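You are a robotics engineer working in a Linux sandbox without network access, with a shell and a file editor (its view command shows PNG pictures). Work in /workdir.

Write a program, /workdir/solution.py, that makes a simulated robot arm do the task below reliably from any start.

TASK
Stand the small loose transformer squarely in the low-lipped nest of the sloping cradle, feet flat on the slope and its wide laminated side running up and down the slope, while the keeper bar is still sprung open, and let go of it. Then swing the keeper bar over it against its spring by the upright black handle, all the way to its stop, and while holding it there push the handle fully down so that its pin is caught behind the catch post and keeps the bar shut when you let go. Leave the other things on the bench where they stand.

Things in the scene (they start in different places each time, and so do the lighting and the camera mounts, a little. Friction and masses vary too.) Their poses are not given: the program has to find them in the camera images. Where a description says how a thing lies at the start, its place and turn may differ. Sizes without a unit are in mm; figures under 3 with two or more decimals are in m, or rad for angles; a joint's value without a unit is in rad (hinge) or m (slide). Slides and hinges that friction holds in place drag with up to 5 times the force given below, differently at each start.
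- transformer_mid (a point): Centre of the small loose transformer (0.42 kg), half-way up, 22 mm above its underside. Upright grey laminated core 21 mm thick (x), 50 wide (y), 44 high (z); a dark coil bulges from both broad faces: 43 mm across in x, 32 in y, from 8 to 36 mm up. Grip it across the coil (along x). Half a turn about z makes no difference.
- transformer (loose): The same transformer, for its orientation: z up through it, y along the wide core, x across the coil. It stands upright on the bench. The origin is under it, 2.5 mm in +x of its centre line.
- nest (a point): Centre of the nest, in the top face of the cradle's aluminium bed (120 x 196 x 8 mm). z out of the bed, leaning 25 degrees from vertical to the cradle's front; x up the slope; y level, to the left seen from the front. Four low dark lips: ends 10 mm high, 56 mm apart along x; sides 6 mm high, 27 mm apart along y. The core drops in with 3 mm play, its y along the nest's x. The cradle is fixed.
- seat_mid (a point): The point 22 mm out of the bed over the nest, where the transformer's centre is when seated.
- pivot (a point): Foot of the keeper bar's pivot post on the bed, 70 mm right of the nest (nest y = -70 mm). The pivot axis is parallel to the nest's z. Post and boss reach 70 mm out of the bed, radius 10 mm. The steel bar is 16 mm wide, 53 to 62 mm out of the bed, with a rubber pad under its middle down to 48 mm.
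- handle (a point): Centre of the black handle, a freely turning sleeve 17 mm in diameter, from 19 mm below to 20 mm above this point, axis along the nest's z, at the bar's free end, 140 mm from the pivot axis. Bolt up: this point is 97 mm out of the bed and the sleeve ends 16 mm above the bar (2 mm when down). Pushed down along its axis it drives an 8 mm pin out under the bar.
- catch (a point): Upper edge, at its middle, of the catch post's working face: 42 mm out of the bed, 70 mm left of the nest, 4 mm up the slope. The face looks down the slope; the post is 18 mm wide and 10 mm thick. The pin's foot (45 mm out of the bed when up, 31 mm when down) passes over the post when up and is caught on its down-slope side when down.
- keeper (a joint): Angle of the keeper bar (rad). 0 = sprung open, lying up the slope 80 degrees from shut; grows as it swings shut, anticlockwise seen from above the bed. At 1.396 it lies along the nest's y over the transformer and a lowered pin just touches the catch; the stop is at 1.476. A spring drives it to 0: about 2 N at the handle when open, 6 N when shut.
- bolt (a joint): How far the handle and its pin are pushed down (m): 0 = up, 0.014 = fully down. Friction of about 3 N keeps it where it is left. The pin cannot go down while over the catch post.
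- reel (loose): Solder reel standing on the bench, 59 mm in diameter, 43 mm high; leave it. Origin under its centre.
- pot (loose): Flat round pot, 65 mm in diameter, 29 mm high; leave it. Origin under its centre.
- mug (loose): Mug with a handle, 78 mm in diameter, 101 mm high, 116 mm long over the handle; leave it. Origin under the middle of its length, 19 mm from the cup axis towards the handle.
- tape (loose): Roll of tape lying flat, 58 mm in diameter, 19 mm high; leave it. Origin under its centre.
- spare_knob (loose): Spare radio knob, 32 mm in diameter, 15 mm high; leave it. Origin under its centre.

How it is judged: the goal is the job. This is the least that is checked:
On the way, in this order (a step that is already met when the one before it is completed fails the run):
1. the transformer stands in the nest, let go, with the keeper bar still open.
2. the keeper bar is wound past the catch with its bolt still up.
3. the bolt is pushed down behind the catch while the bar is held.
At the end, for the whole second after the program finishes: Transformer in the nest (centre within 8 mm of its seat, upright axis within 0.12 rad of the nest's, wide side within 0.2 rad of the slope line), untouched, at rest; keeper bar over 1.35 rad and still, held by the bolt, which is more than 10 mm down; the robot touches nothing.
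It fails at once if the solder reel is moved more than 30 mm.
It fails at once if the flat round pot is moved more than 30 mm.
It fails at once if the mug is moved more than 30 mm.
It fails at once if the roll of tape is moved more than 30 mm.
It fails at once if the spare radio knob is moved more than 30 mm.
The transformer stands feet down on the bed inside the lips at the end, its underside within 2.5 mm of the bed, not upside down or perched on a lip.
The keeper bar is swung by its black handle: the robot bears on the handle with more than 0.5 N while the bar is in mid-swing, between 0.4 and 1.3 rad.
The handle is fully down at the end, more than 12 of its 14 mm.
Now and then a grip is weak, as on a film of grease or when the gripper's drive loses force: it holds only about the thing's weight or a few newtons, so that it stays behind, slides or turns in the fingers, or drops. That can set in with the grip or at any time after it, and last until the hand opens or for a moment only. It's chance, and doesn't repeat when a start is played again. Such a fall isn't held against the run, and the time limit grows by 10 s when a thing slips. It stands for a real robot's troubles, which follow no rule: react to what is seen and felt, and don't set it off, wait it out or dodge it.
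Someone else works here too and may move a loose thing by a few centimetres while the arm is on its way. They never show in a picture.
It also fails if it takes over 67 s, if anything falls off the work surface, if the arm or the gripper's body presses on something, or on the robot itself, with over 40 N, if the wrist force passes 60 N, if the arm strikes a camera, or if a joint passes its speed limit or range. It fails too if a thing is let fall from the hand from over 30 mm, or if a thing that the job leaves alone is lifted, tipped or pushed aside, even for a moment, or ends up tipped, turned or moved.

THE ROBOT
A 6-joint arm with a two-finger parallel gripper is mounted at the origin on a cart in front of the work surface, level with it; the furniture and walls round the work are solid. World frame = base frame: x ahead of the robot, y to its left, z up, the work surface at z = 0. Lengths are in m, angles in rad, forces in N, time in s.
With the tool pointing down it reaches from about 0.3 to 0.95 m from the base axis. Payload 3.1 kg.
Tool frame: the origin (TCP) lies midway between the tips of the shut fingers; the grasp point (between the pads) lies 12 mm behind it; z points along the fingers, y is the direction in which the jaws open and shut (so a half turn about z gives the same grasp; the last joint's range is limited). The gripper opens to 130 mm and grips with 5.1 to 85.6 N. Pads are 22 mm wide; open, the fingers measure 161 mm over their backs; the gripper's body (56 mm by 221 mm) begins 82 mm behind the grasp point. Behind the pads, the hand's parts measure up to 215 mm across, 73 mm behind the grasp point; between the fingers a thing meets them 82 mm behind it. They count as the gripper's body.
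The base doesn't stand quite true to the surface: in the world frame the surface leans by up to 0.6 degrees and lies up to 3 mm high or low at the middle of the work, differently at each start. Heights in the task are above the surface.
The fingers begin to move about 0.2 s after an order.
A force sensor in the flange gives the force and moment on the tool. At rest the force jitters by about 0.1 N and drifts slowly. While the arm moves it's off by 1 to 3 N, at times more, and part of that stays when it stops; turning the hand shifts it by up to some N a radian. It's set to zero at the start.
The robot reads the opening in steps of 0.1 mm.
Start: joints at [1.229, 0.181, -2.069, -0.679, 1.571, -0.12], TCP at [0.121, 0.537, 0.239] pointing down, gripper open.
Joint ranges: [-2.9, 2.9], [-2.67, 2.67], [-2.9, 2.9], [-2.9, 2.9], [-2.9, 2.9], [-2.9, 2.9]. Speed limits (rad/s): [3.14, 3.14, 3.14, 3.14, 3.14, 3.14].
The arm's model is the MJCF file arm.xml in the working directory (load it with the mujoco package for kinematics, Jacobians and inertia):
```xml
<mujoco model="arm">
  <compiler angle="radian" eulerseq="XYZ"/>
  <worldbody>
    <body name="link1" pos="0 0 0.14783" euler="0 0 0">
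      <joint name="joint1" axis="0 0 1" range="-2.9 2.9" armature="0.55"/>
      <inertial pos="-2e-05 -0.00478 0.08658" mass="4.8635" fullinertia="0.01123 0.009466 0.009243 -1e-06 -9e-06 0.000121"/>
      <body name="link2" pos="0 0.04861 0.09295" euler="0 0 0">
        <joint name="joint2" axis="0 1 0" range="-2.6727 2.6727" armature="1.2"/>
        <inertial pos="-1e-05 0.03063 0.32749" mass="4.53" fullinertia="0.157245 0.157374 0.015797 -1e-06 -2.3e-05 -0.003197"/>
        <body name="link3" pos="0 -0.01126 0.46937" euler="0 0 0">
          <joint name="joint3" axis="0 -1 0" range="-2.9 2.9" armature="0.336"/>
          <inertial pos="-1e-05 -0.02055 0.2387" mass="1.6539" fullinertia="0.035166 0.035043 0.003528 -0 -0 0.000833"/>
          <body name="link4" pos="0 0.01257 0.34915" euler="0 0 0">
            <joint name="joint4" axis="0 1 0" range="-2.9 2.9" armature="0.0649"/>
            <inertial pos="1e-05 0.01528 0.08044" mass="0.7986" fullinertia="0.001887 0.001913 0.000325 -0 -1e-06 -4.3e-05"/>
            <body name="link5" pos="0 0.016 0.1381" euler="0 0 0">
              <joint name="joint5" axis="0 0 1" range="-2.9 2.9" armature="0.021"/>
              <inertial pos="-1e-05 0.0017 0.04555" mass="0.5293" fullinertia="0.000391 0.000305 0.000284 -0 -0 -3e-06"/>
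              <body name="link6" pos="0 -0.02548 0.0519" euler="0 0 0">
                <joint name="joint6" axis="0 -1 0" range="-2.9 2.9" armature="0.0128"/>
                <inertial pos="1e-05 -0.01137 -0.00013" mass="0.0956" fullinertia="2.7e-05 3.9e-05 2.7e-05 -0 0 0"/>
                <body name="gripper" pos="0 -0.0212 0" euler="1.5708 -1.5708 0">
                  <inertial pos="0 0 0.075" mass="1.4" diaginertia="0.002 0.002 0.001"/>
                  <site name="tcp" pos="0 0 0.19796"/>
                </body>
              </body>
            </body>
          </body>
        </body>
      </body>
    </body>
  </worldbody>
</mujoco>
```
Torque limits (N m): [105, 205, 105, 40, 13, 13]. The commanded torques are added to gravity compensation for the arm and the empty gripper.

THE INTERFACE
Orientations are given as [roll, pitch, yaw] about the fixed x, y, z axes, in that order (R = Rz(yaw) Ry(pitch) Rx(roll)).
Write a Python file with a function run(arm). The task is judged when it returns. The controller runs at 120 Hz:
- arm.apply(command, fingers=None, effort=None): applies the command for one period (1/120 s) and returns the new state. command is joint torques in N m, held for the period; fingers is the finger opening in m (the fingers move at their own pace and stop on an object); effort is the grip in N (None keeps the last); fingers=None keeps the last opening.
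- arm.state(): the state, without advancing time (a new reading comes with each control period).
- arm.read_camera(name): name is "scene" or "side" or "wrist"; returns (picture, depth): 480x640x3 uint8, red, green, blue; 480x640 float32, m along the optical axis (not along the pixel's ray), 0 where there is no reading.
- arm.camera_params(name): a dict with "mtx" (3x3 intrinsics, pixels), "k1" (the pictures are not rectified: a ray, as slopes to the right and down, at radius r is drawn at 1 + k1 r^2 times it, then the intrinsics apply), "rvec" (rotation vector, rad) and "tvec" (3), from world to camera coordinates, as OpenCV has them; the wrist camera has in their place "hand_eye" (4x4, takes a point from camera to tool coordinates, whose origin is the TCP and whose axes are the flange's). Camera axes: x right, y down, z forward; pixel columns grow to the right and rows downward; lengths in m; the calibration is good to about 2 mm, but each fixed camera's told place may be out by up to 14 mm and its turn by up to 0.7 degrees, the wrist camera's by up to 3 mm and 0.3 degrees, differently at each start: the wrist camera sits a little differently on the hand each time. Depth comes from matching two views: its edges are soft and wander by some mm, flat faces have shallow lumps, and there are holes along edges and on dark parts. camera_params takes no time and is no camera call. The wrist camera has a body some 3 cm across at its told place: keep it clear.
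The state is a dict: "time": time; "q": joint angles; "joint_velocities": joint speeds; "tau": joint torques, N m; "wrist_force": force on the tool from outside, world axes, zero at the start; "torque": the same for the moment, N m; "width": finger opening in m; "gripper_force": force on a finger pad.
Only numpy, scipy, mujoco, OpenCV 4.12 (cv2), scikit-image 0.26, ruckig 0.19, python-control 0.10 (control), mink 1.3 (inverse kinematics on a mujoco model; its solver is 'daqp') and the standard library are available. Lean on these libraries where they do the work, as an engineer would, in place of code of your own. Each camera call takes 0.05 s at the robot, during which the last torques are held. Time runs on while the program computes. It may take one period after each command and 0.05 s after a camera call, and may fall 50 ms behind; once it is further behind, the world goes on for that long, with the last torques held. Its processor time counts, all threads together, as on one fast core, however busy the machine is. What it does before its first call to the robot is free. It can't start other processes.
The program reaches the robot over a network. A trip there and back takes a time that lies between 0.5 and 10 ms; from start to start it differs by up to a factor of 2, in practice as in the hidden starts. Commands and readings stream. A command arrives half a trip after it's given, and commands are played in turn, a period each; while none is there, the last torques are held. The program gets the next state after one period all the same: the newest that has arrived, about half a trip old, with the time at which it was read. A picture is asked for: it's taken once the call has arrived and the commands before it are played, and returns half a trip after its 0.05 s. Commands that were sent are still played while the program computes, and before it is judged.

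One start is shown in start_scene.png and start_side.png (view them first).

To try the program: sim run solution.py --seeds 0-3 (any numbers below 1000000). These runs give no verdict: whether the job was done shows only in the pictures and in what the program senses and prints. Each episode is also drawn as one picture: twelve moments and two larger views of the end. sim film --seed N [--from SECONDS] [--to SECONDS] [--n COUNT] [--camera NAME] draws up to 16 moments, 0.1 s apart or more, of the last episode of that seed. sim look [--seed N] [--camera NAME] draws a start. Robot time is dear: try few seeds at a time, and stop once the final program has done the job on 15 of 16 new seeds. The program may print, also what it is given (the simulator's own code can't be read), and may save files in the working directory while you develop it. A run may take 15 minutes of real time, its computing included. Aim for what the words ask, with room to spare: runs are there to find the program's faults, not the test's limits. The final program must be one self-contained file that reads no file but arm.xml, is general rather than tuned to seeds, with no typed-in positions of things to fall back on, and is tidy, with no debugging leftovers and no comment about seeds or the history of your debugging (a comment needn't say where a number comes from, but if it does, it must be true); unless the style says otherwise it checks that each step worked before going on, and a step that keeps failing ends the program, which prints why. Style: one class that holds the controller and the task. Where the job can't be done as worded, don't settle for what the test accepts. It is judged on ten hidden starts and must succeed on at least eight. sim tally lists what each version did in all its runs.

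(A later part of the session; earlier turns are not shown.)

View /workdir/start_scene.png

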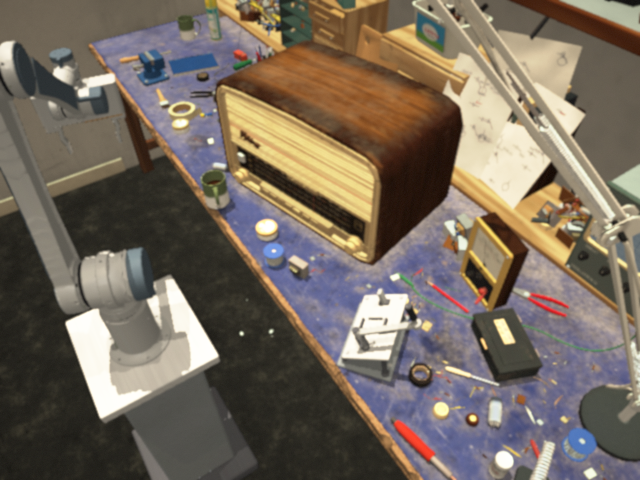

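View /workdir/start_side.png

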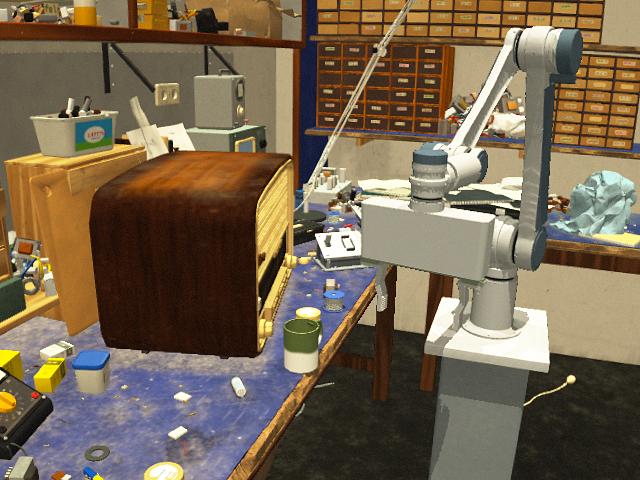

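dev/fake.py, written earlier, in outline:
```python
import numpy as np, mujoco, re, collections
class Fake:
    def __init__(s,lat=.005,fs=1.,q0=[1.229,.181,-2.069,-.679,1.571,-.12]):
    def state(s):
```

```bash
cd /workdir; cat > solution.py <<'E'
"""Seat the small transformer in the cradle's nest and latch the keeper bar over it.

Poses are 4x4 matrices in the world frame unless their name says otherwise; lengths are in m.
"""
import itertools
from types import SimpleNamespace

import cv2
import mink
import mujoco
import numpy as np
import ruckig
from scipy import ndimage
from scipy.interpolate import BSpline
from scipy.optimize import least_squares
from scipy.spatial import cKDTree
from scipy.spatial.transform import Rotation

MM = 1e-3
DT = 1 / 120
X, Y, Z = np.eye(3)

# Servo: gains per unit of inertia, plain extra gains for the light wrist, and joint friction.
KP, KD, KI = 500.0, 33.0, 3.0
WRIST_KP = np.array([0, 0, 0, 50, 25, 15.0])
WRIST_KD = np.array([0, 0, 0, 1.0, 0.5, 0])
INTEGRAL_LIMIT = np.array([4, 4, 4, 2, 1.5, 0.3])
DRY_FRICTION = np.array([1.9, 4.7, 3.44, 1.2, 0.29, 0.286])
VISCOUS_FRICTION = np.array([2.1, 2.2, 1.53, 0.67, 0.65, 0.59])
JOINT_SPEED = np.array([1.2, 1.0, 1.2, 1.6, 1.6, 2.0])
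JOINT_MARGIN = 0.06

# Hand, in the tool frame. Boxes are (centre, half size).
GRASP_DEPTH = 12 * MM
FINGER_HALF = np.array([11, 7.75, 43]) * MM
HAND_BOXES = np.array([[(0, 0, -142), (28, 110.5, 57)], [(0, 0, -250), (40, 40, 52)]]) * MM
CAMERA_HALF = np.full(3, 20 * MM)
FULL_OPENING = 130 * MM
EFFORT = 60.0

# Transformer, about its centre.
CORE = np.array([10.5, 25, 22]) * MM
COIL = np.array([21.5, 16, 14]) * MM
WEIGHT = 0.42 * 9.81

# Cradle, in the nest's frame.
SLOPE = np.radians(25)
SEAT_HEIGHT = 22 * MM
LIPS = np.array([[(31, 0, 5), (3, 14, 5)], [(-31, 0, 5), (3, 14, 5)],
                 [(0, 15.5, 3), (20, 2, 3)], [(0, -15.5, 3), (20, 2, 3)]]) * MM
POSTS = np.array([[(9, 70, 21), (5, 9, 21)], [(5, 70, 3), (15, 9, 3)],
                  [(0, -70, 35), (12, 12, 35)]]) * MM
PIVOT = np.array([0, -70, 0]) * MM
BAR_LENGTH = 140 * MM
BAR_SHUT, BAR_STOP = 1.396, 1.476
HANDLE_HEIGHT, HANDLE_TOP, HANDLE_WIDTH = 97 * MM, 117 * MM, 17 * MM
BOLT_TRAVEL = 14 * MM


def frame(rotation=np.eye(3), position=(0, 0, 0)):
    pose = np.eye(4)
    pose[:3, :3], pose[:3, 3] = rotation, position
    return pose


def shift(vector):
    return frame(position=vector)


def turn(vector):
    return frame(Rotation.from_rotvec(vector).as_matrix())


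def axes(z, x, position):
    """Pose with the given z axis and its x axis as near to `x` as can be."""
    z = z / np.linalg.norm(z)
    x = x - z * (x @ z)
    x = x / np.linalg.norm(x)
    return frame(np.column_stack([x, np.cross(z, x), z]), position)


def to_world(pose, points):
    return points @ pose[:3, :3].T + pose[:3, 3]


def to_local(pose, points):
    return (points - pose[:3, 3]) @ pose[:3, :3]


def angle_between(a, b):
    """Angle of the turn that takes pose a to pose b."""
    return np.arccos(np.clip((np.sum(a[:3, :3] * b[:3, :3]) - 1) / 2, -1, 1))


def box_distance(points, half):
    """Signed distance from a box about the origin."""
    x, y, z = (np.abs(points) - half).T
    outside = np.sqrt(np.maximum(x, 0) ** 2 + np.maximum(y, 0) ** 2 + np.maximum(z, 0) ** 2)
    return outside + np.minimum(np.maximum(np.maximum(x, y), z), 0)


def boxes_distance(points, boxes):
    return np.min([box_distance(points - centre, half) for centre, half in boxes], axis=0)


def corners(centre, half):
    return centre + half * np.array(list(itertools.product((-1, 1), repeat=3)))


def transformer_distance(pose, points):
    local = to_local(pose, points)
    return np.minimum(box_distance(local, CORE), box_distance(local, COIL))


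def thin(points, size):
    """Keep one point for each occupied cube of a grid."""
    keys = np.floor(points / size).astype(np.int64) @ np.array([1, 1 << 16, 1 << 32])
    return points[np.unique(keys, return_index=True)[1]]


def refine_plane(points, centre, normal, tolerances):
    for tolerance in tolerances:
        inliers = points[np.abs((points - centre) @ normal) < tolerance]
        if len(inliers) < 10:
            break
        centre = inliers.mean(axis=0)
        fitted = np.linalg.eigh(np.cov(inliers.T))[1][:, 0]
        normal = fitted * np.sign(fitted @ normal)
    return centre, normal


def largest_plane(points, span, tolerance, accept=None):
    """RANSAC for the best supported flat patch of radius `span`; returns its centre and normal."""
    rng = np.random.default_rng(0)
    sample = points[rng.permutation(len(points))[:2000]]
    first = sample[rng.integers(len(sample), size=400)]
    best, best_count = None, 0
    for origin, near in zip(first, cKDTree(sample).query_ball_point(first, span)):
        a, b = sample[[near[i] for i in rng.integers(len(near), size=2)]] - origin
        normal = np.cross(a, b)
        if np.linalg.norm(normal) < 0.05 * span ** 2:
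            continue
        normal *= np.copysign(1, normal[2]) / np.linalg.norm(normal)
        count = np.sum(np.abs((sample[near] - origin) @ normal) < tolerance)
        if count > best_count and (accept is None or accept(normal)):
            best, best_count = (origin, normal), count
    if best is None:
        return None
    for _ in range(3):
        patch = points[np.linalg.norm(points - best[0], axis=1) < span]
        best = refine_plane(patch, *best, [tolerance])
    return best


def clusters(points, cell):
    """Split points into groups that hang together when seen from above."""
    if not len(points):
        return []
    cells = tuple(((points[:, :2] - points[:, :2].min(axis=0)) / cell).astype(int).T)
    grid = np.zeros([c.max() + 1 for c in cells], bool)
    grid[cells] = True
    labels, count = ndimage.label(grid, np.ones((3, 3)))
    return [points[labels[cells] == k + 1] for k in range(count)]


class KeeperJob:
    """The arm's controller and the task. A step that cannot be done raises RuntimeError."""

    def __init__(self, arm):
        self.arm = arm
        self.model = mujoco.MjModel.from_xml_path("arm.xml")
        self.model.opt.gravity[:] = 0
        self.data = mujoco.MjData(self.model)
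        self.configuration = mink.Configuration(self.model)
        self.tcp_task = mink.FrameTask("tcp", "site", position_cost=1.0, orientation_cost=1.0)
        self.cameras = {name: self.camera_model(name) for name in ("scene", "wrist")}
        self.hand_eye = np.array(self.cameras["wrist"].params["hand_eye"])

        self.state = arm.state()
        self.reference = np.array(self.state["q"])
        self.motor_angles = self.reference.copy()
        self.integral = np.zeros(6)
        self.force = np.zeros(3)        # smoothed wrist force
        self.load = np.zeros(3)         # force the tool has to exert, fed forward
        self.opening = FULL_OPENING

        self.bench = np.eye(4)
        self.nest = None
        self.obstacles = np.zeros((0, 3))
        self.bench_points = np.zeros((0, 3))
        self.held = None                # the transformer's pose in the tool frame, while carried

    def say(self, text):
        print(f"{self.state['time']:5.1f} s  {text}")

    # ---------------------------------------------------------------- servo

    def send(self, torque):
        self.state = self.arm.apply(torque, fingers=self.opening, effort=EFFORT)
        self.force += 0.25 * (self.state["wrist_force"] - self.force)

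    def load_torque(self):
        jacobian = np.zeros((3, 6))
        mujoco.mj_jacSite(self.model, self.data, jacobian, None, 0)
        return jacobian.T @ self.load

    def tick(self, q, velocity=np.zeros(6), acceleration=np.zeros(6)):
        """One period of computed-torque control with friction feed-forward."""
        measured, speed = self.state["q"], self.state["joint_velocities"]
        self.data.qpos[:], self.data.qvel[:] = measured, velocity
        mujoco.mj_forward(self.model, self.data)
        inertia = np.zeros((6, 6))
        mujoco.mj_fullM(self.model, self.data, inertia)
        # Fast feedback uses the integrated motor speed, so that backlash cannot make it chatter.
        play = (self.motor_angles + speed * DT - measured) * (1 - 4 * DT)
        self.motor_angles = measured + np.clip(play, -0.004, 0.004)
        error, lag = q - velocity * DT - self.motor_angles, velocity - speed
        spring = KP * inertia @ error + WRIST_KP * error
        self.integral = np.clip(self.integral + KI * DT * spring, -INTEGRAL_LIMIT, INTEGRAL_LIMIT)
        sense = np.clip((velocity + acceleration * DT) / 0.004 + error / 0.003, -1, 1)
        self.reference = q
        self.send(inertia @ (acceleration + KD * lag) + WRIST_KD * lag + spring + self.integral
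                  + 0.9 * DRY_FRICTION * sense + VISCOUS_FRICTION * velocity
                  + self.data.qfrc_bias + self.load_torque())

    def hold(self, seconds):
        for _ in range(round(seconds / DT)):
            self.tick(self.reference)

    def rest(self):
        """Leave the arm to its joint friction, so that it stays put through a pause."""
        self.data.qpos[:] = self.state["q"]
        mujoco.mj_forward(self.model, self.data)
        self.integral[:] = 0
        for _ in range(2):
            self.send(self.load_torque())

    def follow(self, spline, watch=None):
        """Run along a joint path and come to rest. Returns False if `watch` cut the move short."""
        request, profile = ruckig.InputParameter(1), ruckig.Trajectory(1)
        request.target_position = [spline.t[-1]]
        request.max_velocity, request.max_acceleration, request.max_jerk = [1.0], [3.5], [25.0]
        ruckig.Ruckig(1).calculate(request, profile)
        for t in np.arange(DT, profile.duration + DT, DT):
            (s,), (rate,), (gain,) = profile.at_time(t)
            slope = spline(s, 1)
            self.tick(spline(s), slope * rate, spline(s, 2) * rate ** 2 + slope * gain)
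            if watch is not None and watch():
                self.reference = np.array(self.state["q"])
                self.integral[:] = 0
                self.hold(0.15)
                self.rest()
                return False
        self.hold(0.1)
        self.rest()
        return True

    def force_watch(self, limit, direction=None, memory=np.inf):
        """A watch that trips when the wrist force changes by `limit`, forgetting slow drift."""
        zero = self.force.copy()

        def tripped():
            change = self.force - zero
            zero[:] += change * DT / memory
            along = 0 if direction is None else change @ direction
            size = np.linalg.norm(change)
            return size > limit if direction is None else along > limit or size > limit + 15
        return tripped

    def set_fingers(self, opening):
        """Order a finger opening and wait until the fingers have stopped."""
        self.opening = opening
        self.hold(0.3)
        for _ in range(20):
            before = self.state["width"]
            self.hold(0.06)
            if abs(self.state["width"] - before) < 0.25 * MM:
                break
        self.rest()

    # ---------------------------------------------------------------- motion planning

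    def tool_pose(self, q=None):
        self.data.qpos[:] = self.state["q"] if q is None else q
        mujoco.mj_kinematics(self.model, self.data)
        return frame(self.data.site_xmat[0].reshape(3, 3), self.data.site_xpos[0])

    def solve(self, pose, seed=None):
        """Elbow-up joint angles for a tool pose, or None if the arm cannot safely take it."""
        if seed is None:
            bearing = np.arctan2(pose[1, 3], pose[0, 3])
            seed = [bearing, 0.1, -2.3, -0.8, np.pi / 2, bearing - np.arctan2(pose[1, 0], pose[0, 0])]
        q = np.array(seed)
        self.tcp_task.set_target(mink.SE3.from_matrix(pose))
        for _ in range(25):
            self.configuration.update(q)
            step = mink.solve_ik(self.configuration, [self.tcp_task], 1.0, "daqp", 1e-8, limits=[])
            size = np.abs(step).max()
            q += step * min(1.0, 0.4 / (size + 1e-9))
            if size < 2e-3:
                break
        else:
            return None
        q[5] = (q[5] + np.pi) % (2 * np.pi) - np.pi
        wrist = self.configuration.data.body("link4").xpos
        off_base = np.hypot(np.hypot(*wrist[:2]), max(wrist[2] - 0.25, 0)) > 0.15 and wrist[2] > 0.1
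        in_range = np.all(np.abs(q) < self.model.jnt_range[:, 1] - JOINT_MARGIN)
        return q if in_range and off_base and q[2] < 0 and q[4] > 0.3 else None

    def path(self, poses, speed):
        """Joint spline, over time at full speed, along straight lines through the tool poses."""
        joints = [self.reference] + [self.solve(pose) for pose in poses]
        if any(q is None for q in joints):
            return None
        nodes = np.array([np.r_[self.tool_pose(q)[:3, 3], q] for q in joints])
        steps = np.diff(nodes, axis=0)
        spans = np.maximum(np.linalg.norm(steps[:, :3], axis=1) / speed,
                           np.max(np.abs(steps[:, 3:]) / JOINT_SPEED, axis=1))
        times = np.r_[0, np.cumsum(spans + 1e-3)]
        knots = np.r_[0, 0, 0, np.linspace(0, times[-1], int(times[-1] / 0.1) + 2), [times[-1]] * 3]
        controls = []
        for t in np.convolve(knots[1:-1], np.ones(3) / 3, "valid"):
            node = np.array([np.interp(t, times, column) for column in nodes.T])
            controls.append(self.solve(frame(self.tool_pose(node[3:])[:3, :3], node[:3]), node[3:]))
            if controls[-1] is None:
                return None
        spline = BSpline(knots, np.array(controls), 3)
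        stretch = np.max(np.abs(spline(knots, 1)) / (1.3 * JOINT_SPEED))
        return BSpline(knots * max(stretch, 1.0), spline.c, 3)

    def hand_boxes(self, opening):
        y, z = opening / 2 + FINGER_HALF[1], -FINGER_HALF[2]
        return [((0, y, z), FINGER_HALF), ((0, -y, z), FINGER_HALF), *HAND_BOXES,
                (self.hand_eye[:3, 3], CAMERA_HALF)]

    def clearance(self, pose, opening, obstacles, held=None):
        """Least gap, up to 50 mm, from the hand and what it holds to the obstacles and the bench."""
        boxes = self.hand_boxes(opening)
        outline = np.vstack([corners(*box) for box in boxes[:3]])
        gap = min(50 * MM, to_local(self.bench, to_world(pose, outline))[:, 2].min() + 4 * MM)
        local = to_local(pose, obstacles)
        local = local[(np.abs(local[:, 0]) < 0.14) & (np.abs(local[:, 1]) < 0.165) & (local[:, 2] < 0.1)]
        if len(local) < 3:
            return gap
        distance = boxes_distance(local, boxes)
        if held is not None:
            distance = np.minimum(distance, transformer_distance(held, local))
        return min(gap, np.partition(distance, 2)[2])

    def route(self, goal, speed):
        """A path to `goal` that keeps clear of all that was seen, raised or drawn back if need be."""
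        start = self.tool_pose(self.reference)
        opening = self.state["width"] if self.held is not None else self.opening
        ends = [self.clearance(pose, opening, self.obstacles, self.held) for pose in (start, goal)]
        best, best_slack = None, -8 * MM
        for rise, back in ((0, 0), (30, 0), (30, 25), (60, 0), (60, 30), (60, 60), (120, 30),
                           (120, 80), (200, 80)):
            vias = []
            if rise:
                level = max(start[2, 3], goal[2, 3]) - 30 * MM
                vias = [shift(Z * (max(level - pose[2, 3], 0) / 2 + rise * MM) - X * back * MM) @ pose
                        for pose in (start, goal)]
            spline = self.path(vias + [goal], speed)
            if spline is None:
                continue
            slack = np.inf
            for s in np.linspace(0, spline.t[-1], int(spline.t[-1] / 0.06) + 3):
                wanted = min(15 * MM, ends[0] + 0.03 * s, ends[1] + 0.03 * (spline.t[-1] - s))
                gap = self.clearance(self.tool_pose(spline(s)), opening, self.obstacles, self.held)
                slack = min(slack, gap - wanted)
                if slack < best_slack:
                    break
            if slack > -2 * MM:
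                return spline
            if slack > best_slack:
                best, best_slack = spline, slack
        if best is None:
            raise RuntimeError(f"no clear way to {goal[:3, 3].round(3)}")
        return best

    def travel(self, goal, speed=0.45, watch=None):
        """Move through free space. Returns False if `watch` cut the move short."""
        for _ in range(2):
            spline = self.route(goal, speed)
            bump = self.force_watch(18.0, memory=0.5)
            if self.follow(spline, lambda: bump() or (watch is not None and watch())):
                return True
            if watch is not None and watch():
                return False
            self.say("bumped into something; backing off")
            self.slide([shift(Z * 20 * MM - X * 20 * MM) @ self.tool_pose()], 0.1)
        raise RuntimeError("the way is blocked")

    def slide(self, poses, speed, watch=None):
        """Move in straight lines close to things. Returns False if `watch` cut the move short."""
        spline = self.path(poses, speed)
        if spline is None:
            raise RuntimeError(f"cannot reach {poses[-1][:3, 3].round(3)}")
        return self.follow(spline, watch or self.force_watch(25.0))

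    def withdraw(self, distance, speed=0.2):
        self.slide([self.tool_pose() @ shift(-Z * distance)], speed)

    # ---------------------------------------------------------------- seeing

    def camera_model(self, name):
        params = self.arm.camera_params(name)
        matrix, distortion = np.array(params["mtx"]), np.array([params["k1"], 0, 0, 0])
        pixels = np.mgrid[:480, :640][::-1].reshape(2, -1).T.astype(np.float32)
        slopes = cv2.undistortPoints(pixels[:, None], matrix, distortion).reshape(480, 640, 2)
        rays = np.dstack([slopes, np.ones((480, 640), np.float32)])
        return SimpleNamespace(params=params, matrix=matrix, rays=rays)

    def look(self, name="wrist"):
        """Take a picture and turn it into world points, without the hand and blurred edges."""
        self.rest()
        picture, depth = self.arm.read_camera(name)
        self.state = self.arm.state()
        camera, tool = self.cameras[name], self.tool_pose()
        kernel = np.ones((3, 3), np.uint8)
        spread = cv2.dilate(depth, kernel) - cv2.erode(np.where(depth > 0, depth, 99), kernel)
        valid = (depth > 0) & (spread < 12 * depth / camera.matrix[0, 0])
        in_camera = camera.rays * depth[..., None]
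        hand = np.zeros_like(valid)
        if name == "wrist":
            pose = tool @ self.hand_eye
            hand = (depth > 0) & (depth < 0.11)
            close = (depth >= 0.11) & (depth < 0.21)
            fingers = self.hand_boxes(self.state["width"])[:3]
            hand[close] = boxes_distance(to_world(self.hand_eye, in_camera[close]), fingers) < 4 * MM
            hand = cv2.dilate(hand.astype(np.uint8), np.ones((7, 7), np.uint8)) > 0
        else:
            rotation = Rotation.from_rotvec(np.ravel(camera.params["rvec"])).as_matrix()
            pose = np.linalg.inv(frame(rotation, np.ravel(camera.params["tvec"])))
        valid &= ~hand
        return SimpleNamespace(camera=camera, pose=pose, tool=tool, depth=depth, valid=valid,
                               hand=hand, colours=picture[valid], points=to_world(pose, in_camera[valid]))

    def fit_bench(self, points, tolerances):
        ahead = points[(points[:, 0] > 0.3) & (np.hypot(points[:, 0], points[:, 1]) < 0.95)]
        centre, normal = refine_plane(ahead[::5], np.zeros(3), Z, tolerances)
        return axes(normal, X, centre - Z * 0)

    def remember(self, view):
        """Bring the map of obstacles up to date: what the view covers replaces what was there."""
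        local = to_local(view.pose, self.obstacles)
        slopes = local[:, :2] / np.maximum(local[:, 2:], 1e-3)
        radius2 = np.sum(slopes ** 2, axis=1, keepdims=True)
        drawn = slopes * (1 + view.camera.params["k1"] * np.minimum(radius2, 1.5))
        column, row = np.round(drawn * view.camera.matrix[0, 0] + view.camera.matrix[:2, 2]).T
        inside = (column >= 0) & (column < 640) & (row >= 0) & (row < 480)
        pixel = row[inside].astype(int), column[inside].astype(int)
        covered = np.zeros(len(local), bool)
        covered[inside] = view.valid[pixel] & (local[inside, 2] < view.depth[pixel] + 10 * MM)
        self.obstacles = self.obstacles[~covered]
        self.add_to_map(view.points[::3])

    def add_to_map(self, points):
        points = points[(points[:, 0] > 0.28) & (np.linalg.norm(points, axis=1) < 1.0)]
        height = to_local(self.bench, points)[:, 2]
        self.bench_points = thin(np.vstack([self.bench_points, points[np.abs(height) < 4 * MM]]), 10 * MM)
        obstacles = thin(np.vstack([points[(height > 10 * MM) & (height < 0.6)], self.obstacles]), 6 * MM)
        if self.nest is not None:
            in_lips = box_distance(to_local(self.nest, obstacles), np.array([38, 22, 14]) * MM) < 0
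            obstacles = obstacles[~in_lips]
        self.obstacles = obstacles

    def find_bed(self, points, bench, tolerance):
        """The cradle's bed as the largest patch with its slope; x points up the slope."""
        up = bench[:3, 2]
        height = to_local(bench, points)[:, 2]
        points = points[(height > 25 * MM) & (height < 0.13) & (points[:, 0] > 0.28)
                        & (np.linalg.norm(points, axis=1) < 0.85)]
        plane = len(points) > 200 and largest_plane(
            points, 0.11, tolerance, lambda normal: abs(np.arccos(normal @ up) - SLOPE) < 0.1)
        return axes(plane[1], up, plane[0]) if plane else None

    def find_nest(self, view):
        """The nest's pose from a close view: the bed's plane, then the lips' pattern within it."""
        bed = self.find_bed(view.points[::4], self.fit_bench(view.points, [12 * MM, 4 * MM, 2 * MM]),
                            1.5 * MM)
        if bed is None:
            return None
        local = to_local(bed, view.points)
        local = local[(np.abs(local[:, :2]).max(axis=1) < 80 * MM) & (np.abs(local[:, 2] - 5 * MM) < 9 * MM)]
        cell, edges = 0.5 * MM, np.linspace(-80 * MM, 80 * MM, 321)
        total, count = (ndimage.gaussian_filter(np.histogram2d(*local[:, :2].T, edges, weights=w)[0], 2)
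                        for w in (local[:, 2] / MM, None))
        relief = total / np.maximum(count, 0.02)
        grid = np.mgrid[-85:85, -55:55].transpose(1, 2, 0) * cell + cell / 2
        pattern = sum(np.all(np.abs(grid - centre[:2]) < half[:2], axis=2) * half[2] for centre, half in LIPS)
        pattern = ndimage.gaussian_filter(pattern / MM, 3)
        match = cv2.matchTemplate(np.float32(relief), np.float32(pattern), cv2.TM_CCOEFF_NORMED)
        if match.max() < 0.7:
            return None
        peak = np.array(ndimage.center_of_mass(np.maximum(match - match.max() + 0.05, 0)))
        return bed @ shift(np.r_[edges[0] + (peak + np.array(pattern.shape) / 2) * cell, 0])

    def loose_points(self, points):
        """The points that belong to neither bench nor cradle, and their height over either."""
        height = to_local(self.bench, points)[:, 2]
        points, height = points[height > 5 * MM], height[height > 5 * MM]
        local = to_local(self.nest, points)
        plan = to_local(axes(self.bench[:3, 2], self.nest[:3, 0], self.nest[:3, 3]), points)
        over_bed = (np.abs(plan[:, 0]) < 72 * MM) & (np.abs(plan[:, 1]) < 108 * MM)
        bar = to_local(self.bar_frame(0.0), points) - np.array([75, 0, 85]) * MM
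        cradle = (box_distance(bar, np.array([80, 13, 42]) * MM) < 4 * MM) | over_bed & (
            (local[:, 2] < 4 * MM) | (boxes_distance(local, np.vstack([LIPS, POSTS])) < 3.5 * MM))
        return points[~cradle], np.where(over_bed, local[:, 2], height)[~cradle]

    def fit_transformer(self, view, points, guess):
        """Fit the transformer's shape from a guess; returns the pose and a score from 0 to 1."""
        sample = points[::len(points) // 700 + 1]

        def moved(x):
            return guess @ frame(Rotation.from_rotvec(x[3:] / 25).as_matrix(), x[:3] * MM)
        x = np.zeros(6)
        for scale in (3.0, 0.7):
            x = least_squares(lambda x: transformer_distance(moved(x), sample) / MM, x, loss="cauchy",
                              f_scale=scale, diff_step=None, max_nfev=15, xtol=1e-3, ftol=1e-3).x
        pose = moved(x)
        distance = np.abs(transformer_distance(pose, sample))
        explained = np.sum(distance < 1.5 * MM) / max(np.sum(distance < 12 * MM), 1)

        # Cast the camera's rays at the fitted shape: it should be seen wherever they hit it.
        usable = view.valid[::4, ::4]
        rays = view.camera.rays[::4, ::4][usable] @ (pose[:3, :3].T @ view.pose[:3, :3]).T
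        eye = to_local(pose, view.pose[:3, 3])
        expected = np.full(len(rays), np.inf)
        for half in (CORE, COIL):
            low, high = (-half - eye) / rays, (half - eye) / rays
            enter, leave = np.minimum(low, high).max(axis=1), np.maximum(low, high).min(axis=1)
            expected = np.minimum(expected, np.where(enter < leave, enter, np.inf))
        hit = np.isfinite(expected)
        confirmed = np.sum(np.abs(expected - view.depth[::4, ::4][usable]) < 3 * MM) / max(hit.sum(), 40)
        return pose, explained * confirmed

    def track_transformer(self, view, guess):
        """The transformer's pose if it is seen close to `guess`, otherwise None."""
        points = view.points[np.linalg.norm(view.points - guess[:3, 3], axis=1) < 50 * MM]
        points = self.loose_points(points)[0]
        if len(points) < 150:
            return None
        pose, score = self.fit_transformer(view, points, guess)
        self.say(f"DBG track {score:.2f} {(np.linalg.inv(guess) @ pose)[:3, 3].round(4) * 1e3} {angle_between(guess, pose):.3f}")
        return pose if score > 0.65 else None

    def detect_transformer(self, view):
        """The transformer's pose, however it lies and wherever it is in the view, or None."""
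        points, height = self.loose_points(view.points[::2])
        best, best_score = None, 0.65
        for top in clusters(points[height > 32 * MM], 4 * MM):
            if len(top) < 80 or np.ptp(top, axis=0).max() > 75 * MM:
                continue
            centre = top.mean(axis=0)
            near = points[np.linalg.norm((points - centre)[:, :2], axis=1) < 42 * MM]
            plane = largest_plane(top, 40 * MM, 1 * MM)
            if plane is None:
                continue
            face = axes(plane[1], np.cross(plane[1], [0.6, 0.8, 0.01]), plane[0])
            flat = to_local(face, top)
            middle, _, angle = cv2.minAreaRect(np.float32(flat[np.abs(flat[:, 2]) < 1.5 * MM, :2] / MM))
            face = face @ shift(np.r_[middle, 0] * MM) @ turn(Z * np.radians(angle))
            for (side, depth), spin in itertools.product(
                    ((np.zeros(3), CORE[2]), (X * np.pi / 2, CORE[1]), (Y * np.pi / 2, COIL[0])),
                    (0, np.pi / 2)):
                guess = face @ shift(-Z * depth) @ turn(Z * spin) @ turn(side)
                pose, score = self.fit_transformer(view, near, guess)
                if score > best_score:
                    best, best_score = pose, score
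            if best_score > 0.88:
                break
        self.say(f"DBG detect {best_score:.2f}")
        if best is None:
            return None
        return best if best[2, 2] > 0 else best @ turn(X * np.pi)

    def find_handle(self, view):
        """The bar's angle and how far the bolt is down, from the top of the handle, or None."""
        local = to_local(self.nest, view.points) - PIVOT
        ring = np.abs(np.hypot(local[:, 0], local[:, 1]) - BAR_LENGTH) < 11 * MM
        local = local[ring & (local[:, 0] > -30 * MM) & (local[:, 1] > 0)
                      & (np.abs(local[:, 2] - HANDLE_TOP + 7 * MM) < 13 * MM)]
        if len(local) < 60:
            return None
        top = local[local[:, 2] > np.percentile(local[:, 2], 90) - 3 * MM]
        centre = top.mean(axis=0)
        height = np.median(top[np.linalg.norm((top - centre)[:, :2], axis=1) < 7 * MM, 2])
        self.say(f"DBG handle n={len(top)} r={np.hypot(*centre[:2]) * 1e3:.1f} h={height * 1e3:.1f}")
        return BAR_SHUT - np.arctan2(centre[0], centre[1]), HANDLE_TOP - height

    # ---------------------------------------------------------------- survey

    def viewpoint(self, target, distance, attitudes):
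        """The first of the hand's attitudes that is free, placed to have `target` in full view."""
        aim = to_world(self.hand_eye, np.array([0, -0.12, 1]) * distance)
        for margin, extra in itertools.product((30 * MM, 15 * MM), (0, 0.06)):
            for attitude in attitudes:
                pose = frame(attitude[:3, :3], target) @ shift(-aim - Z * extra)
                if self.clearance(pose, self.opening, self.obstacles) > margin and self.solve(pose) is not None:
                    return pose
        raise RuntimeError(f"no free place from which to look at {target.round(3)}")

    def over_nest(self, spin=0.0):
        """Attitude square to the bed, the camera up the slope when `spin` is zero."""
        return self.nest @ turn(Z * spin) @ turn(X * np.pi)

    def survey(self):
        """Map the bench and measure the nest. Returns the places where the transformer may be."""
        scene = self.look("scene")
        level = np.linalg.inv(self.fit_bench(scene.points, [40 * MM, 20 * MM, 10 * MM, 5 * MM]))
        level[:2, 3] = 0
        points = to_world(level, scene.points)
        rough = self.nest = self.find_bed(points, self.bench, 4 * MM)
        if rough is None:
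            raise RuntimeError("the cradle is not in sight")
        self.add_to_map(points)

        # Two views a quarter turn apart also show how far the camera sits from its told place.
        views, nests = [], []
        for spins in ((1.5, 1.2, -1.5), (0.0, 0.3, -0.3)):
            for distance in (0.33, 0.38, 0.43):
                self.travel(self.viewpoint(self.nest[:3, 3], distance, [self.over_nest(s) for s in spins]))
                view = self.look()
                nest = self.find_nest(view)
                if nest is not None:
                    break
            else:
                raise RuntimeError("the nest's lips are not to be made out")
            self.nest = nest
            views.append(view)
            nests.append(nest)
        turned = (views[0].tool - views[1].tool)[:3, :2]
        offset = np.r_[np.linalg.lstsq(turned, (nests[1] - nests[0])[:3, 3], rcond=None)[0], 0]
        if np.linalg.norm(offset) > 9 * MM:
            raise RuntimeError("the two views of the nest disagree")
        self.hand_eye = shift(offset) @ self.hand_eye
        self.nest = shift(views[1].tool[:3, :3] @ offset) @ nests[1]
        self.bench = self.fit_bench(np.vstack([v.points for v in views]), [12 * MM, 4 * MM, 2 * MM])
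        self.say(f"nest at {self.nest[:3, 3].round(4)}; camera offset {(offset / MM).round(1)} mm")

        points = self.register(points, np.vstack([v.points[::10] for v in views]))
        self.obstacles, self.bench_points = np.zeros((2, 0, 3))
        self.add_to_map(points)
        for view in views:
            self.remember(view)
        return self.candidates(points, scene.colours)

    def register(self, points, close_points):
        """Shift the scene camera's levelled points onto the wrist camera's truer ones."""
        points = points + Z * self.bench[2, 3]
        tall = thin(points[(points[:, 2] > 25 * MM) & (np.linalg.norm(points - self.nest[:3, 3], axis=1) < 0.3)], 6 * MM)
        tree = cKDTree(thin(close_points[close_points[:, 2] > 20 * MM], 3 * MM))
        move = np.zeros(3)
        for limit in np.repeat([25 * MM, 12 * MM, 7 * MM], 6):
            distance, index = tree.query(tall + move, distance_upper_bound=limit)
            paired = np.isfinite(distance)
            if paired.any():
                move[:2] += 1.8 * (tree.data[index[paired]] - tall[paired] - move).mean(axis=0)[:2]
        self.say(f"DBG scene shift {move.round(4)}")
        return points + move

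    def candidates(self, points, colours):
        """Things of about the transformer's size in the scene picture, the greyest first."""
        height = to_local(self.bench, points)[:, 2]
        keep = ((height > 18 * MM) & (height < 0.2) & (points[:, 0] > 0.28) & (np.linalg.norm(points, axis=1) < 0.85)
                & (np.linalg.norm((points - self.nest[:3, 3])[:, :2], axis=1) > 0.09))
        keep &= (height > 32 * MM)
        found = []
        for blob in clusters(np.c_[points, height, colours][keep], 6 * MM):
            top = np.percentile(blob[:, 3], 90)
            if len(blob) > 15 and top < 62 * MM and np.ptp(blob[:, :2], axis=0).max() < 0.1:
                colour = np.median(blob[:, 4:], axis=0)
                tint = np.ptp(colour) / colour.max()
                oddness = tint + abs(top - 2 * CORE[2]) / (25 * MM) + colour.max() / 500 + np.linalg.norm(blob[0, :2])
                found.append((oddness, np.median(blob[:, :3], axis=0)))
                self.say(f"DBG cand {found[-1][1].round(3)} n={len(blob)} top={top:.3f} {colour} {oddness:.2f}")
        return [place for _, place in sorted(found, key=lambda entry: entry[0])]

    def search(self, places):
        """Look at the places in turn until the transformer is seen; returns its pose."""
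        self.opening = FULL_OPENING
        # Leaning back with the picture's long side ahead also shows what stands behind the place.
        attitudes = [turn(-Y * lean) @ turn(Z * yaw) @ turn(X * np.pi)
                     for lean in (0.25, 0.1, 0.4) for yaw in (-np.pi / 2, np.pi / 2, 0)]
        for place in places:
            self.travel(self.viewpoint(place, 0.36, attitudes))
            view = self.look()
            self.remember(view)
            pose = self.detect_transformer(view)
            if pose is not None:
                self.say(f"transformer at {pose[:3, 3].round(4)}, tilt {np.arccos(pose[2, 2]):.2f}")
                return pose
        raise RuntimeError("the transformer is not to be found")

    # ---------------------------------------------------------------- the transformer

    def obstacles_but(self, pose):
        return self.obstacles[transformer_distance(pose, self.obstacles) > 9 * MM]

    def seat_pose(self, held):
        """Tool pose that has the held transformer in its seat, with the camera up the slope."""
        poses = [self.nest @ shift(Z * SEAT_HEIGHT) @ turn(Z * yaw) @ np.linalg.inv(held)
                 for yaw in (np.pi / 2, -np.pi / 2)]
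        return max(poses, key=lambda pose: pose[:3, 0] @ self.nest[:3, 0])

    def plan_grasp(self, pose):
        """The clearest grip across the coil; a lean keeps the wide hand off things behind it."""
        obstacles = self.obstacles_but(pose)
        best, best_cost = None, np.inf
        options = itertools.product((np.pi / 2, -np.pi / 2), (0, 0.08, -0.08, 0.16, -0.16, 0.26, -0.26),
                                    (0, 0.25, -0.25), (74 * MM, 62 * MM))
        now = self.tool_pose()
        graded = []
        for yaw, lean, pitch, opening in options:
            square = turn(Z * yaw) @ turn(X * np.pi) @ turn(Y * pitch)
            rise = Z * max(abs(lean) * (opening / 2 + 12 * MM) + abs(pitch) * 11 * MM - 5 * MM, 0)
            grasp = pose @ shift(rise) @ square @ turn(X * lean) @ shift(Z * GRASP_DEPTH)
            held = np.linalg.inv(shift(rise) @ square @ shift(Z * GRASP_DEPTH))
            cost = 4 * abs(lean) + 3 * abs(pitch) + 0.3 * (opening < 70 * MM) + 0.15 * angle_between(now, grasp)
            graded.append((cost, SimpleNamespace(pose=grasp, held=held, opening=opening)))
        for cost, grasp in sorted(graded, key=lambda entry: entry[0]):
            if cost >= best_cost:
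                break
            above = grasp.pose @ shift(-Z * 55 * MM)
            gap = min(self.clearance(p, grasp.opening, obstacles) for p in (grasp.pose, above))
            cost += max(16 * MM - gap, 0) / (6 * MM) * (gap < self.floor_gap(grasp) - 1e-6)
            if gap > 6 * MM and cost < best_cost and all(self.solve(p) is not None for p in (grasp.pose, above)):
                best, best_cost = grasp, cost
                grasp.gap = gap
        return best

    def floor_gap(self, grasp):
        return self.clearance(grasp.pose, grasp.opening, np.zeros((0, 3)))

    def pick(self, pose):
        """Grip and lift the transformer. Returns its last known pose; self.held tells the outcome."""
        grasp = self.plan_grasp(pose)
        for _ in range(4):
            if grasp is None:
                raise RuntimeError("no room to grip the transformer")
            self.opening = grasp.opening
            self.travel(grasp.pose @ shift(-Z * 55 * MM))
            view = self.look()
            self.remember(view)
            seen = self.track_transformer(view, pose)
            if seen is None:
                return pose
            pose, grasp = seen, self.plan_grasp(seen)
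            if grasp is None:
                continue
            above = grasp.pose @ shift(-Z * 55 * MM)
            if np.linalg.norm((above - view.tool)[:3, 3]) < 8 * MM and angle_between(above, view.tool) < 0.12:
                break
        else:
            return pose
        self.say(f"DBG grasp gap {grasp.gap * 1e3:.1f} open {grasp.opening} axis {grasp.pose[:3, 2].round(2)}")
        self.opening = grasp.opening
        arrived = self.slide([grasp.pose @ shift(-Z * 45 * MM), grasp.pose], 0.09, self.force_watch(8.0))
        seen = self.track_transformer(self.look(), pose)
        if not arrived or seen is None or np.linalg.norm((seen - pose)[:3, 3]) > 5 * MM:
            self.say("the transformer is not squarely between the fingers")
            self.withdraw(60 * MM)
            return pose
        self.set_fingers(0.0)
        self.say(f"DBG width {self.state['width'] * 1e3:.1f} force {self.state['gripper_force']:.1f}")
        self.load = Z * WEIGHT
        self.withdraw(15 * MM, 0.1)
        view = self.look()
        seen = self.track_transformer(view, view.tool @ grasp.held)
        self.say(f"DBG width {self.state['width'] * 1e3:.1f} force {self.state['gripper_force']:.1f}")
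        if seen is not None:
            held = np.linalg.inv(view.tool) @ seen
            if np.linalg.norm((held - grasp.held)[:3, 3]) < 6 * MM and angle_between(held, grasp.held) < 0.2:
                self.held = held
                self.obstacles = self.obstacles_but(pose)
                return seen
        self.say("the transformer did not come along")
        self.slide([grasp.pose], 0.05, self.force_watch(8.0))
        self.let_go(grasp.opening)
        return pose

    def let_go(self, opening):
        self.held, self.load = None, np.zeros(3)
        self.set_fingers(opening)
        self.withdraw(60 * MM)

    def grip_lost(self):
        return self.state["width"] < 2 * CORE[0] - 4 * MM

    def is_seated(self, pose):
        local = np.linalg.inv(self.nest) @ pose
        x, y, z = local[:3, 3]
        self.say(f"DBG seat {(local[:3, 3] * 1e3).round(1)} tilt {np.arccos(min(abs(local[2, 2]), 1)):.3f} yaw {local[0, 0]:.3f}")
        return (max(abs(x), abs(y)) < 5 * MM and abs(z - SEAT_HEIGHT) < 2 * MM
                and local[2, 2] > np.cos(0.07) and abs(local[0, 0]) < 0.15)

    def measure_held(self):
        """Update the transformer's pose in the hand from a picture; False if it is not there."""
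        view = self.look()
        seen = self.track_transformer(view, view.tool @ self.held)
        if seen is not None:
            self.held = np.linalg.inv(view.tool) @ seen
        return seen is not None

    def place(self):
        """Carry the transformer to the nest, lower it in and let go. Returns where it was left."""
        up = self.nest[:3, 2]
        self.withdraw(45 * MM)
        carried = self.travel(shift(up * 28 * MM) @ self.seat_pose(self.held), 0.35, self.grip_lost)
        for _ in range(3):
            if not (carried and self.measure_held()):
                self.say("the transformer has slipped out of the hand")
                break
            seat = self.seat_pose(self.held)
            self.slide([shift(up * 15 * MM) @ seat], 0.06)
            self.hold(0.2)
            self.slide([shift(-up * 4 * MM) @ seat], 0.025, self.force_watch(7.0, up))
            if not self.measure_held() or self.is_seated(self.tool_pose() @ self.held):
                break
            self.say("the transformer is caught on a lip")
            self.slide([shift(up * 20 * MM) @ self.tool_pose()], 0.06)
        left = self.tool_pose() @ self.held
        self.let_go(64 * MM)
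        return left

    def seat_transformer(self, places):
        pose = self.search(places)
        for _ in range(6):
            pose = self.pick(pose)
            if self.held is not None:
                pose = self.place()
            view = self.look()
            self.remember(view)
            seen = self.track_transformer(view, pose)
            pose = self.search([pose[:3, 3]] * 2) if seen is None else seen
            if self.is_seated(pose):
                self.say("the transformer stands in the nest")
                return
        raise RuntimeError("the transformer could not be seated")

    # ---------------------------------------------------------------- the keeper bar

    def bar_frame(self, angle):
        """Frame at the foot of the pivot with x along the bar."""
        return self.nest @ shift(PIVOT) @ turn(Z * (angle - BAR_SHUT + np.pi / 2))

    def handle_grasp(self, angle, bolt, twists):
        """Tool pose on the handle; the twist against the bar runs between `twists` as it shuts."""
        twist = np.interp(angle, (0, BAR_STOP), twists)
        height = HANDLE_HEIGHT + 3 * MM - bolt - GRASP_DEPTH
        return self.bar_frame(angle) @ shift((BAR_LENGTH, 0, height)) @ turn(Z * twist) @ turn(X * np.pi)

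    def plan_swing(self):
        """Twists for the swing that keep the hand clear and a finger square behind the handle."""
        obstacles = self.obstacles[np.linalg.norm(self.obstacles - self.nest[:3, 3], axis=1) < 0.45]
        local = to_local(self.nest, obstacles)
        obstacles = obstacles[box_distance(local - np.array([50, 0, 30]) * MM, np.array([115, 100, 100]) * MM) > 0]
        best, best_cost = None, np.inf
        skews = (0, 0.35, -0.35, 0.7, -0.7)
        options = [(abs(first) + 2 * abs(last) + 0.2 * flip, (flip + first, flip + last))
                   for flip, first, last in itertools.product((0, np.pi), skews, skews)]
        for cost, twists in sorted(options):
            if cost >= best_cost:
                break
            stations = [(0, -50 * MM), (0, 0), (0.5, 0), (1.0, 0), (BAR_STOP, 0), (BAR_STOP, 20 * MM),
                        (BAR_SHUT, -50 * MM)]
            poses = [self.handle_grasp(angle, bolt, twists) for angle, bolt in stations]
            gap = min(self.clearance(pose, 50 * MM, obstacles) for pose in poses)
            cost += max(30 * MM - gap, 0) / (8 * MM)
            if gap < 8 * MM or cost >= best_cost:
                continue
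            joints = [self.solve(pose) for pose in poses]
            if all(q is not None for q in joints) and np.abs(np.diff(joints, axis=0)).max() < 2:
                best, best_cost = twists, cost
                self.say(f"DBG swing {twists} gap {gap:.3f}")
        if best is None:
            raise RuntimeError("no room to swing the keeper bar")
        return best

    def bar_angle(self):
        """The bar's angle, were its handle between the pads."""
        x, y, _ = to_local(self.nest, to_world(self.tool_pose(), -Z * GRASP_DEPTH)) - PIVOT
        return BAR_SHUT - np.arctan2(x, y)

    def swing(self, end, bolt, twists, speed, watch):
        """Move the gripped handle along its arc, bearing the spring's pull."""
        def bear_spring():
            angle = self.bar_angle()
            self.load = self.bar_frame(angle)[:3, 1] * np.interp(angle, (0, BAR_SHUT), (2.0, 6.0))
            return watch()
        start = self.bar_angle()
        angles = np.linspace(start, end, int(abs(end - start) / 0.08) + 2)[1:]
        return self.slide([self.handle_grasp(a, bolt, twists) for a in angles], speed, bear_spring)

    def wind_and_bolt(self, angle, bolt, twists):
        """Grip the handle, swing it to the stop, push it down there and let go."""
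        up = self.nest[:3, 2]
        if not self.slide([self.handle_grasp(angle, bolt, twists)], 0.1, self.force_watch(8.0)):
            self.say("the fingers met something on the way to the handle")
            return self.withdraw(50 * MM)
        self.set_fingers(0.0)
        self.say(f"DBG width {self.state['width'] * 1e3:.1f} force {self.state['gripper_force']:.1f}")
        if abs(self.state["width"] - HANDLE_WIDTH) > 4 * MM:
            self.say("the handle is not between the pads")
            return self.let_go(50 * MM)
        if angle < BAR_SHUT - 0.1:
            bolt = -1.5 * MM    # a slight upward pull keeps the pin above the catch post
            self.swing(BAR_STOP - 0.06, bolt, twists, 0.14, self.force_watch(30.0))
        ahead = self.bar_frame(BAR_STOP)[:3, 1]
        stopped = not self.swing(BAR_STOP + 0.1, bolt, twists, 0.025, self.force_watch(8.0, -ahead))
        self.say(f"DBG stop {stopped} at {self.bar_angle():.3f} {self.find_handle(self.look())}")
        self.load = self.load + 3.0 * ahead
        self.slide([shift(-up * (BOLT_TRAVEL - bolt + 8 * MM)) @ self.tool_pose()], 0.025,
                   self.force_watch(25.0, up))
        seen = self.find_handle(self.look())
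        self.say(f"DBG pushed {seen} {self.bar_angle():.3f}")
        self.swing(BAR_SHUT + 0.01, HANDLE_HEIGHT + 3 * MM - GRASP_DEPTH - to_local(self.nest, self.tool_pose()[:3, 3])[2], twists, 0.04, self.force_watch(10.0))
        self.let_go(50 * MM)

    def latch_keeper(self):
        twists = self.plan_swing()
        angle, bolt = 0.0, 0.0
        self.opening = 50 * MM
        self.travel(self.handle_grasp(angle, -55 * MM, twists))
        for _ in range(4):
            seen = self.find_handle(self.look())
            if seen is None:
                raise RuntimeError("the handle is not in sight")
            angle, bolt = seen
            self.say(f"keeper at {angle:.3f} rad, bolt {bolt / MM:.1f} mm down")
            if angle > BAR_SHUT - 0.04 and bolt > BOLT_TRAVEL - 1.2 * MM:
                return
            self.wind_and_bolt(angle, bolt, twists)
        raise RuntimeError("the keeper bar could not be latched")

    def run(self):
        try:
            self.seat_transformer(self.survey())
            self.latch_keeper()
            self.say("done")
        except RuntimeError as reason:
            self.say(f"giving up: {reason}")
        self.rest()


def run(arm):
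    KeeperJob(arm).run()
E
cat > dev/rec.py <<'E'
import sys, pickle, time, traceback, numpy as np
sys.path.insert(0,'/workdir')
import solution
class Rec:
    def __init__(s,arm):s.arm=arm;s.log=[];s.pics=[];s.job=None
    def state(s):return s.arm.state()
    def camera_params(s,n):return s.arm.camera_params(n)
    def apply(s,t,fingers=None,effort=None):
        st=s.arm.apply(t,fingers=fingers,effort=effort);s.log.append(dict(st,cmd=t,ref=s.job.reference,fingers=fingers));return st
    def read_camera(s,n):
        r=s.arm.read_camera(n);j=s.job
        s.pics.append(dict(name=n,im=r,state=s.arm.state(),hand_eye=j.hand_eye,nest=j.nest,bench=j.bench,held=j.held,obs=j.obstacles.astype('f4')));return r
def run(arm,cls=None):
    r=Rec(arm);r.job=(cls or solution.KeeperJob)(r)
    try:r.job.run()
    except Exception:traceback.print_exc(file=sys.stdout)
    finally:
        f=f'data/r_{time.time_ns()//1000000%10**9}.pkl';print(f)
        pickle.dump(dict(log=r.log,pics=r.pics,params={n:arm.camera_params(n) for n in('scene','wrist')}),open(f,'wb'))
E
cat > dev/off1.py <<'E'
import os,sys,time;from util import *
os.chdir('/workdir');sys.path.insert(0,'.');import solution as S
from fake import Fake
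class Play:
    def __init__(s,params,st):s.p=params;s.st=st
    def state(s):return s.st
    def camera_params(s,n):return s.p[n]
    def apply(s,*a,**k):return s.st
    def read_camera(s,n):return s.im
if __name__=='__main__':
  for f in sorted(glob.glob('data/sv_*')):
    log,pics=pickle.load(open(f,'rb'));a=Play({p[0]:p[2] for p in pics},pics[0][4]);j=S.KeeperJob(a)
    def look(p):a.st=p[4];a.im=p[1];j.state=a.st;return j.look(p[0])
    t=time.time();sc=look(pics[0]);level=np.linalg.inv(j.fit_bench(sc.points,[.04,.02,.01,.005]));level[:2,3]=0;P=S.to_world(level,sc.points)
    b=j.find_bed(P,j.bench,.004);print('rough',b[:3,3],b[:3,2],time.time()-t)
    W=[p for p in pics if p[0]=='wrist'];V=[]
    for i in(6,7,8,9,4):
        t=time.time();v=look(W[i]);t1=time.time();n=j.find_nest(v);V.append(v);print(n[:3,3].round(4),np.degrees(np.arctan2(n[1,0],n[0,0])).round(2),t1-t,time.time()-t1)
    j.nest=n;j.bench=j.fit_bench(V[0].points,[.012,.004,.002]);t=time.time();P=j.register(P,np.vstack([v.points[::10] for v in V[:3:2]]));j.add_to_map(P);j.candidates(P,sc.colours);print(time.time()-t,len(j.obstacles))
    for i in (0,1,2,3):
        v=look(W[i]);t=time.time();j.remember(v);t1=time.time();T=j.detect_transformer(v);print(T[:3,3].round(4),T[:3,2].round(3),np.degrees(np.arctan2(T[1,0],T[0,0]))%180,t1-t,time.time()-t1)
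    t=time.time();g=j.plan_grasp(T);print(g,time.time()-t)
    t=time.time();j.plan_swing();print(time.time()-t)
E
cd dev; OMP_NUM_THREADS=1 python off1.py
```

```text
rough [ 0.52836267 -0.28361337  0.0732484 ] [-0.29442009  0.31632292  0.90180742] 0.08977532386779785
[ 0.5222 -0.2793  0.0679] -49.8 0.014600038528442383 0.10477447509765625
[ 0.5224 -0.2792  0.0679] -49.92 0.014867067337036133 0.09983658790588379
[ 0.5207 -0.2841  0.0692] -50.41 0.016809463500976562 0.09992551803588867
[ 0.5206 -0.2843  0.0693] -50.36 0.016600608825683594 0.09557843208312988
[ 0.5219 -0.2788  0.0693] -49.7 0.01366567611694336 0.09701323509216309
  6.9 s  DBG scene shift [-0.0109 -0.0061  0.    ]
  6.9 s  DBG cand [ 0.414 -0.121  0.04 ] n=226 top=0.046 [111.  141.  200.5] 1.36
  6.9 s  DBG cand [0.429 0.155 0.033] n=106 top=0.037 [255. 254. 242.] 1.33
  6.9 s  DBG cand [0.451 0.037 0.036] n=101 top=0.041 [215. 186. 149.] 1.34
  6.9 s  DBG cand [ 0.569 -0.196  0.051] n=16 top=0.057 [235.  228.  194.5] 1.75
0.09759902954101562 26026
  2.5 s  DBG detect 0.68
[0.4566 0.0461 0.0227] [-0.003 -0.011  1.   ] 5.950553990593789 0.008314132690429688 0.3927571773529053
  2.6 s  DBG detect 0.66
[0.4564 0.0468 0.0228] [-0.015 -0.01   1.   ] 5.97886507526232 0.008541345596313477 0.41608452796936035
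  4.6 s  DBG detect 0.76
[0.456  0.0446 0.0201] [ 0.068 -0.998  0.005] 3.8854483739656587 0.010758399963378906 0.578493595123291
  4.7 s  DBG detect 0.74
[0.4559 0.0432 0.023 ] [0.011 0.002 1.   ] 3.5089220215884893 0.009833335876464844 0.5648853778839111
namespace(pose=array([[ 6.12140650e-02, -9.95716555e-01,  6.92919990e-02,
         4.56723748e-01],
       [-9.98124200e-01, -6.11330369e-02,  3.29133003e-03,
         4.31957946e-02],
       [ 9.58798537e-04, -6.93634968e-02, -9.97590991e-01,
         1.10649889e-02],
       [ 0.00000000e+00,  0.00000000e+00,  0.00000000e+00,
         1.00000000e+00]]), held=array([[ 2.22044605e-16,  1.00000000e+00,  0.00000000e+00,
         0.00000000e+00],
       [ 1.00000000e+00, -2.22044605e-16,  1.22464680e-16,
         1.05620277e-35],
       [ 1.22464680e-16, -2.71926215e-32, -1.00000000e+00,
        -1.20000000e-02],
       [ 0.00000000e+00,  0.00000000e+00,  0.00000000e+00,
         1.00000000e+00]]), opening=0.074, gap=np.float64(0.012367280470277964)) 0.017141342163085938
  4.7 s  DBG swing (0, 0) gap 0.012
  4.7 s  DBG swing (-0.7, 0) gap 0.020
  4.7 s  DBG swing (0, -0.35) gap 0.020
  4.7 s  DBG swing (3.491592653589793, 3.141592653589793) gap 0.039
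0.035941123962402344
rough [ 0.45760174 -0.34340109  0.07699388] [-0.15499649  0.41597089  0.8960716 ] 0.0797281265258789
[ 0.4818 -0.3218  0.0702] -71.36 0.010546684265136719 0.09249329566955566
[ 0.4819 -0.3217  0.0702] -71.42 0.010994911193847656 0.09009909629821777
[ 0.4832 -0.3259  0.0716] -72.24 0.012544870376586914 0.10289430618286133
[ 0.4832 -0.3256  0.0714] -71.97 0.012117385864257812 0.09547781944274902
[ 0.4823 -0.3209  0.0706] -71.41 0.011088132858276367 0.09190154075622559
  6.9 s  DBG scene shift [0.0039 0.001  0.    ]
  6.9 s  DBG cand [0.428 0.036 0.042] n=170 top=0.043 [115.  144.  213.5] 1.40
  6.9 s  DBG cand [0.439 0.152 0.045] n=91 top=0.045 [211. 189. 166.] 1.15
0.07143068313598633 25830
  2.5 s  DBG detect 0.75
[0.4436 0.1631 0.0237] [ 0.12  -0.993  0.003] 6.91234809014216 0.00750279426574707 0.28908729553222656
  2.7 s  DBG detect 0.75
[0.4434 0.163  0.0237] [-0.139  0.99   0.004] 7.975206772598369 0.008130550384521484 0.2836580276489258
  4.6 s  DBG detect 0.71
[0.4434 0.1614 0.0273] [ 0.009 -0.008  1.   ] 8.545870155020793 0.009206771850585938 0.45110130310058594
  4.7 s  DBG detect 0.67
[0.4431 0.1604 0.0271] [0.013 0.001 1.   ] 8.485425167333943 0.009242773056030273 0.4427945613861084
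namespace(pose=array([[ 1.47545811e-01, -9.59115825e-01,  2.41509976e-01,
         4.46085852e-01],
       [-9.89054798e-01, -1.42853266e-01,  3.69262789e-02,
         1.60855111e-01],
       [-9.16089686e-04, -2.44314919e-01, -9.69695510e-01,
         2.31835570e-02],
       [ 0.00000000e+00,  0.00000000e+00,  0.00000000e+00,
         1.00000000e+00]]), held=array([[ 2.22044605e-16,  1.00000000e+00,  0.00000000e+00,
         0.00000000e+00],
       [ 1.00000000e+00, -2.22044605e-16,  1.22464680e-16,
        -9.47876623e-19],
       [ 1.22464680e-16, -2.71926215e-32, -1.00000000e+00,
        -4.26000000e-03],
       [ 0.00000000e+00,  0.00000000e+00,  0.00000000e+00,
         1.00000000e+00]]), opening=0.074, gap=np.float64(0.010090986063286914)) 0.05089521408081055
  4.7 s  DBG swing (0, 0) gap 0.020
  4.7 s  DBG swing (0, -0.35) gap 0.026
0.0392916202545166
```

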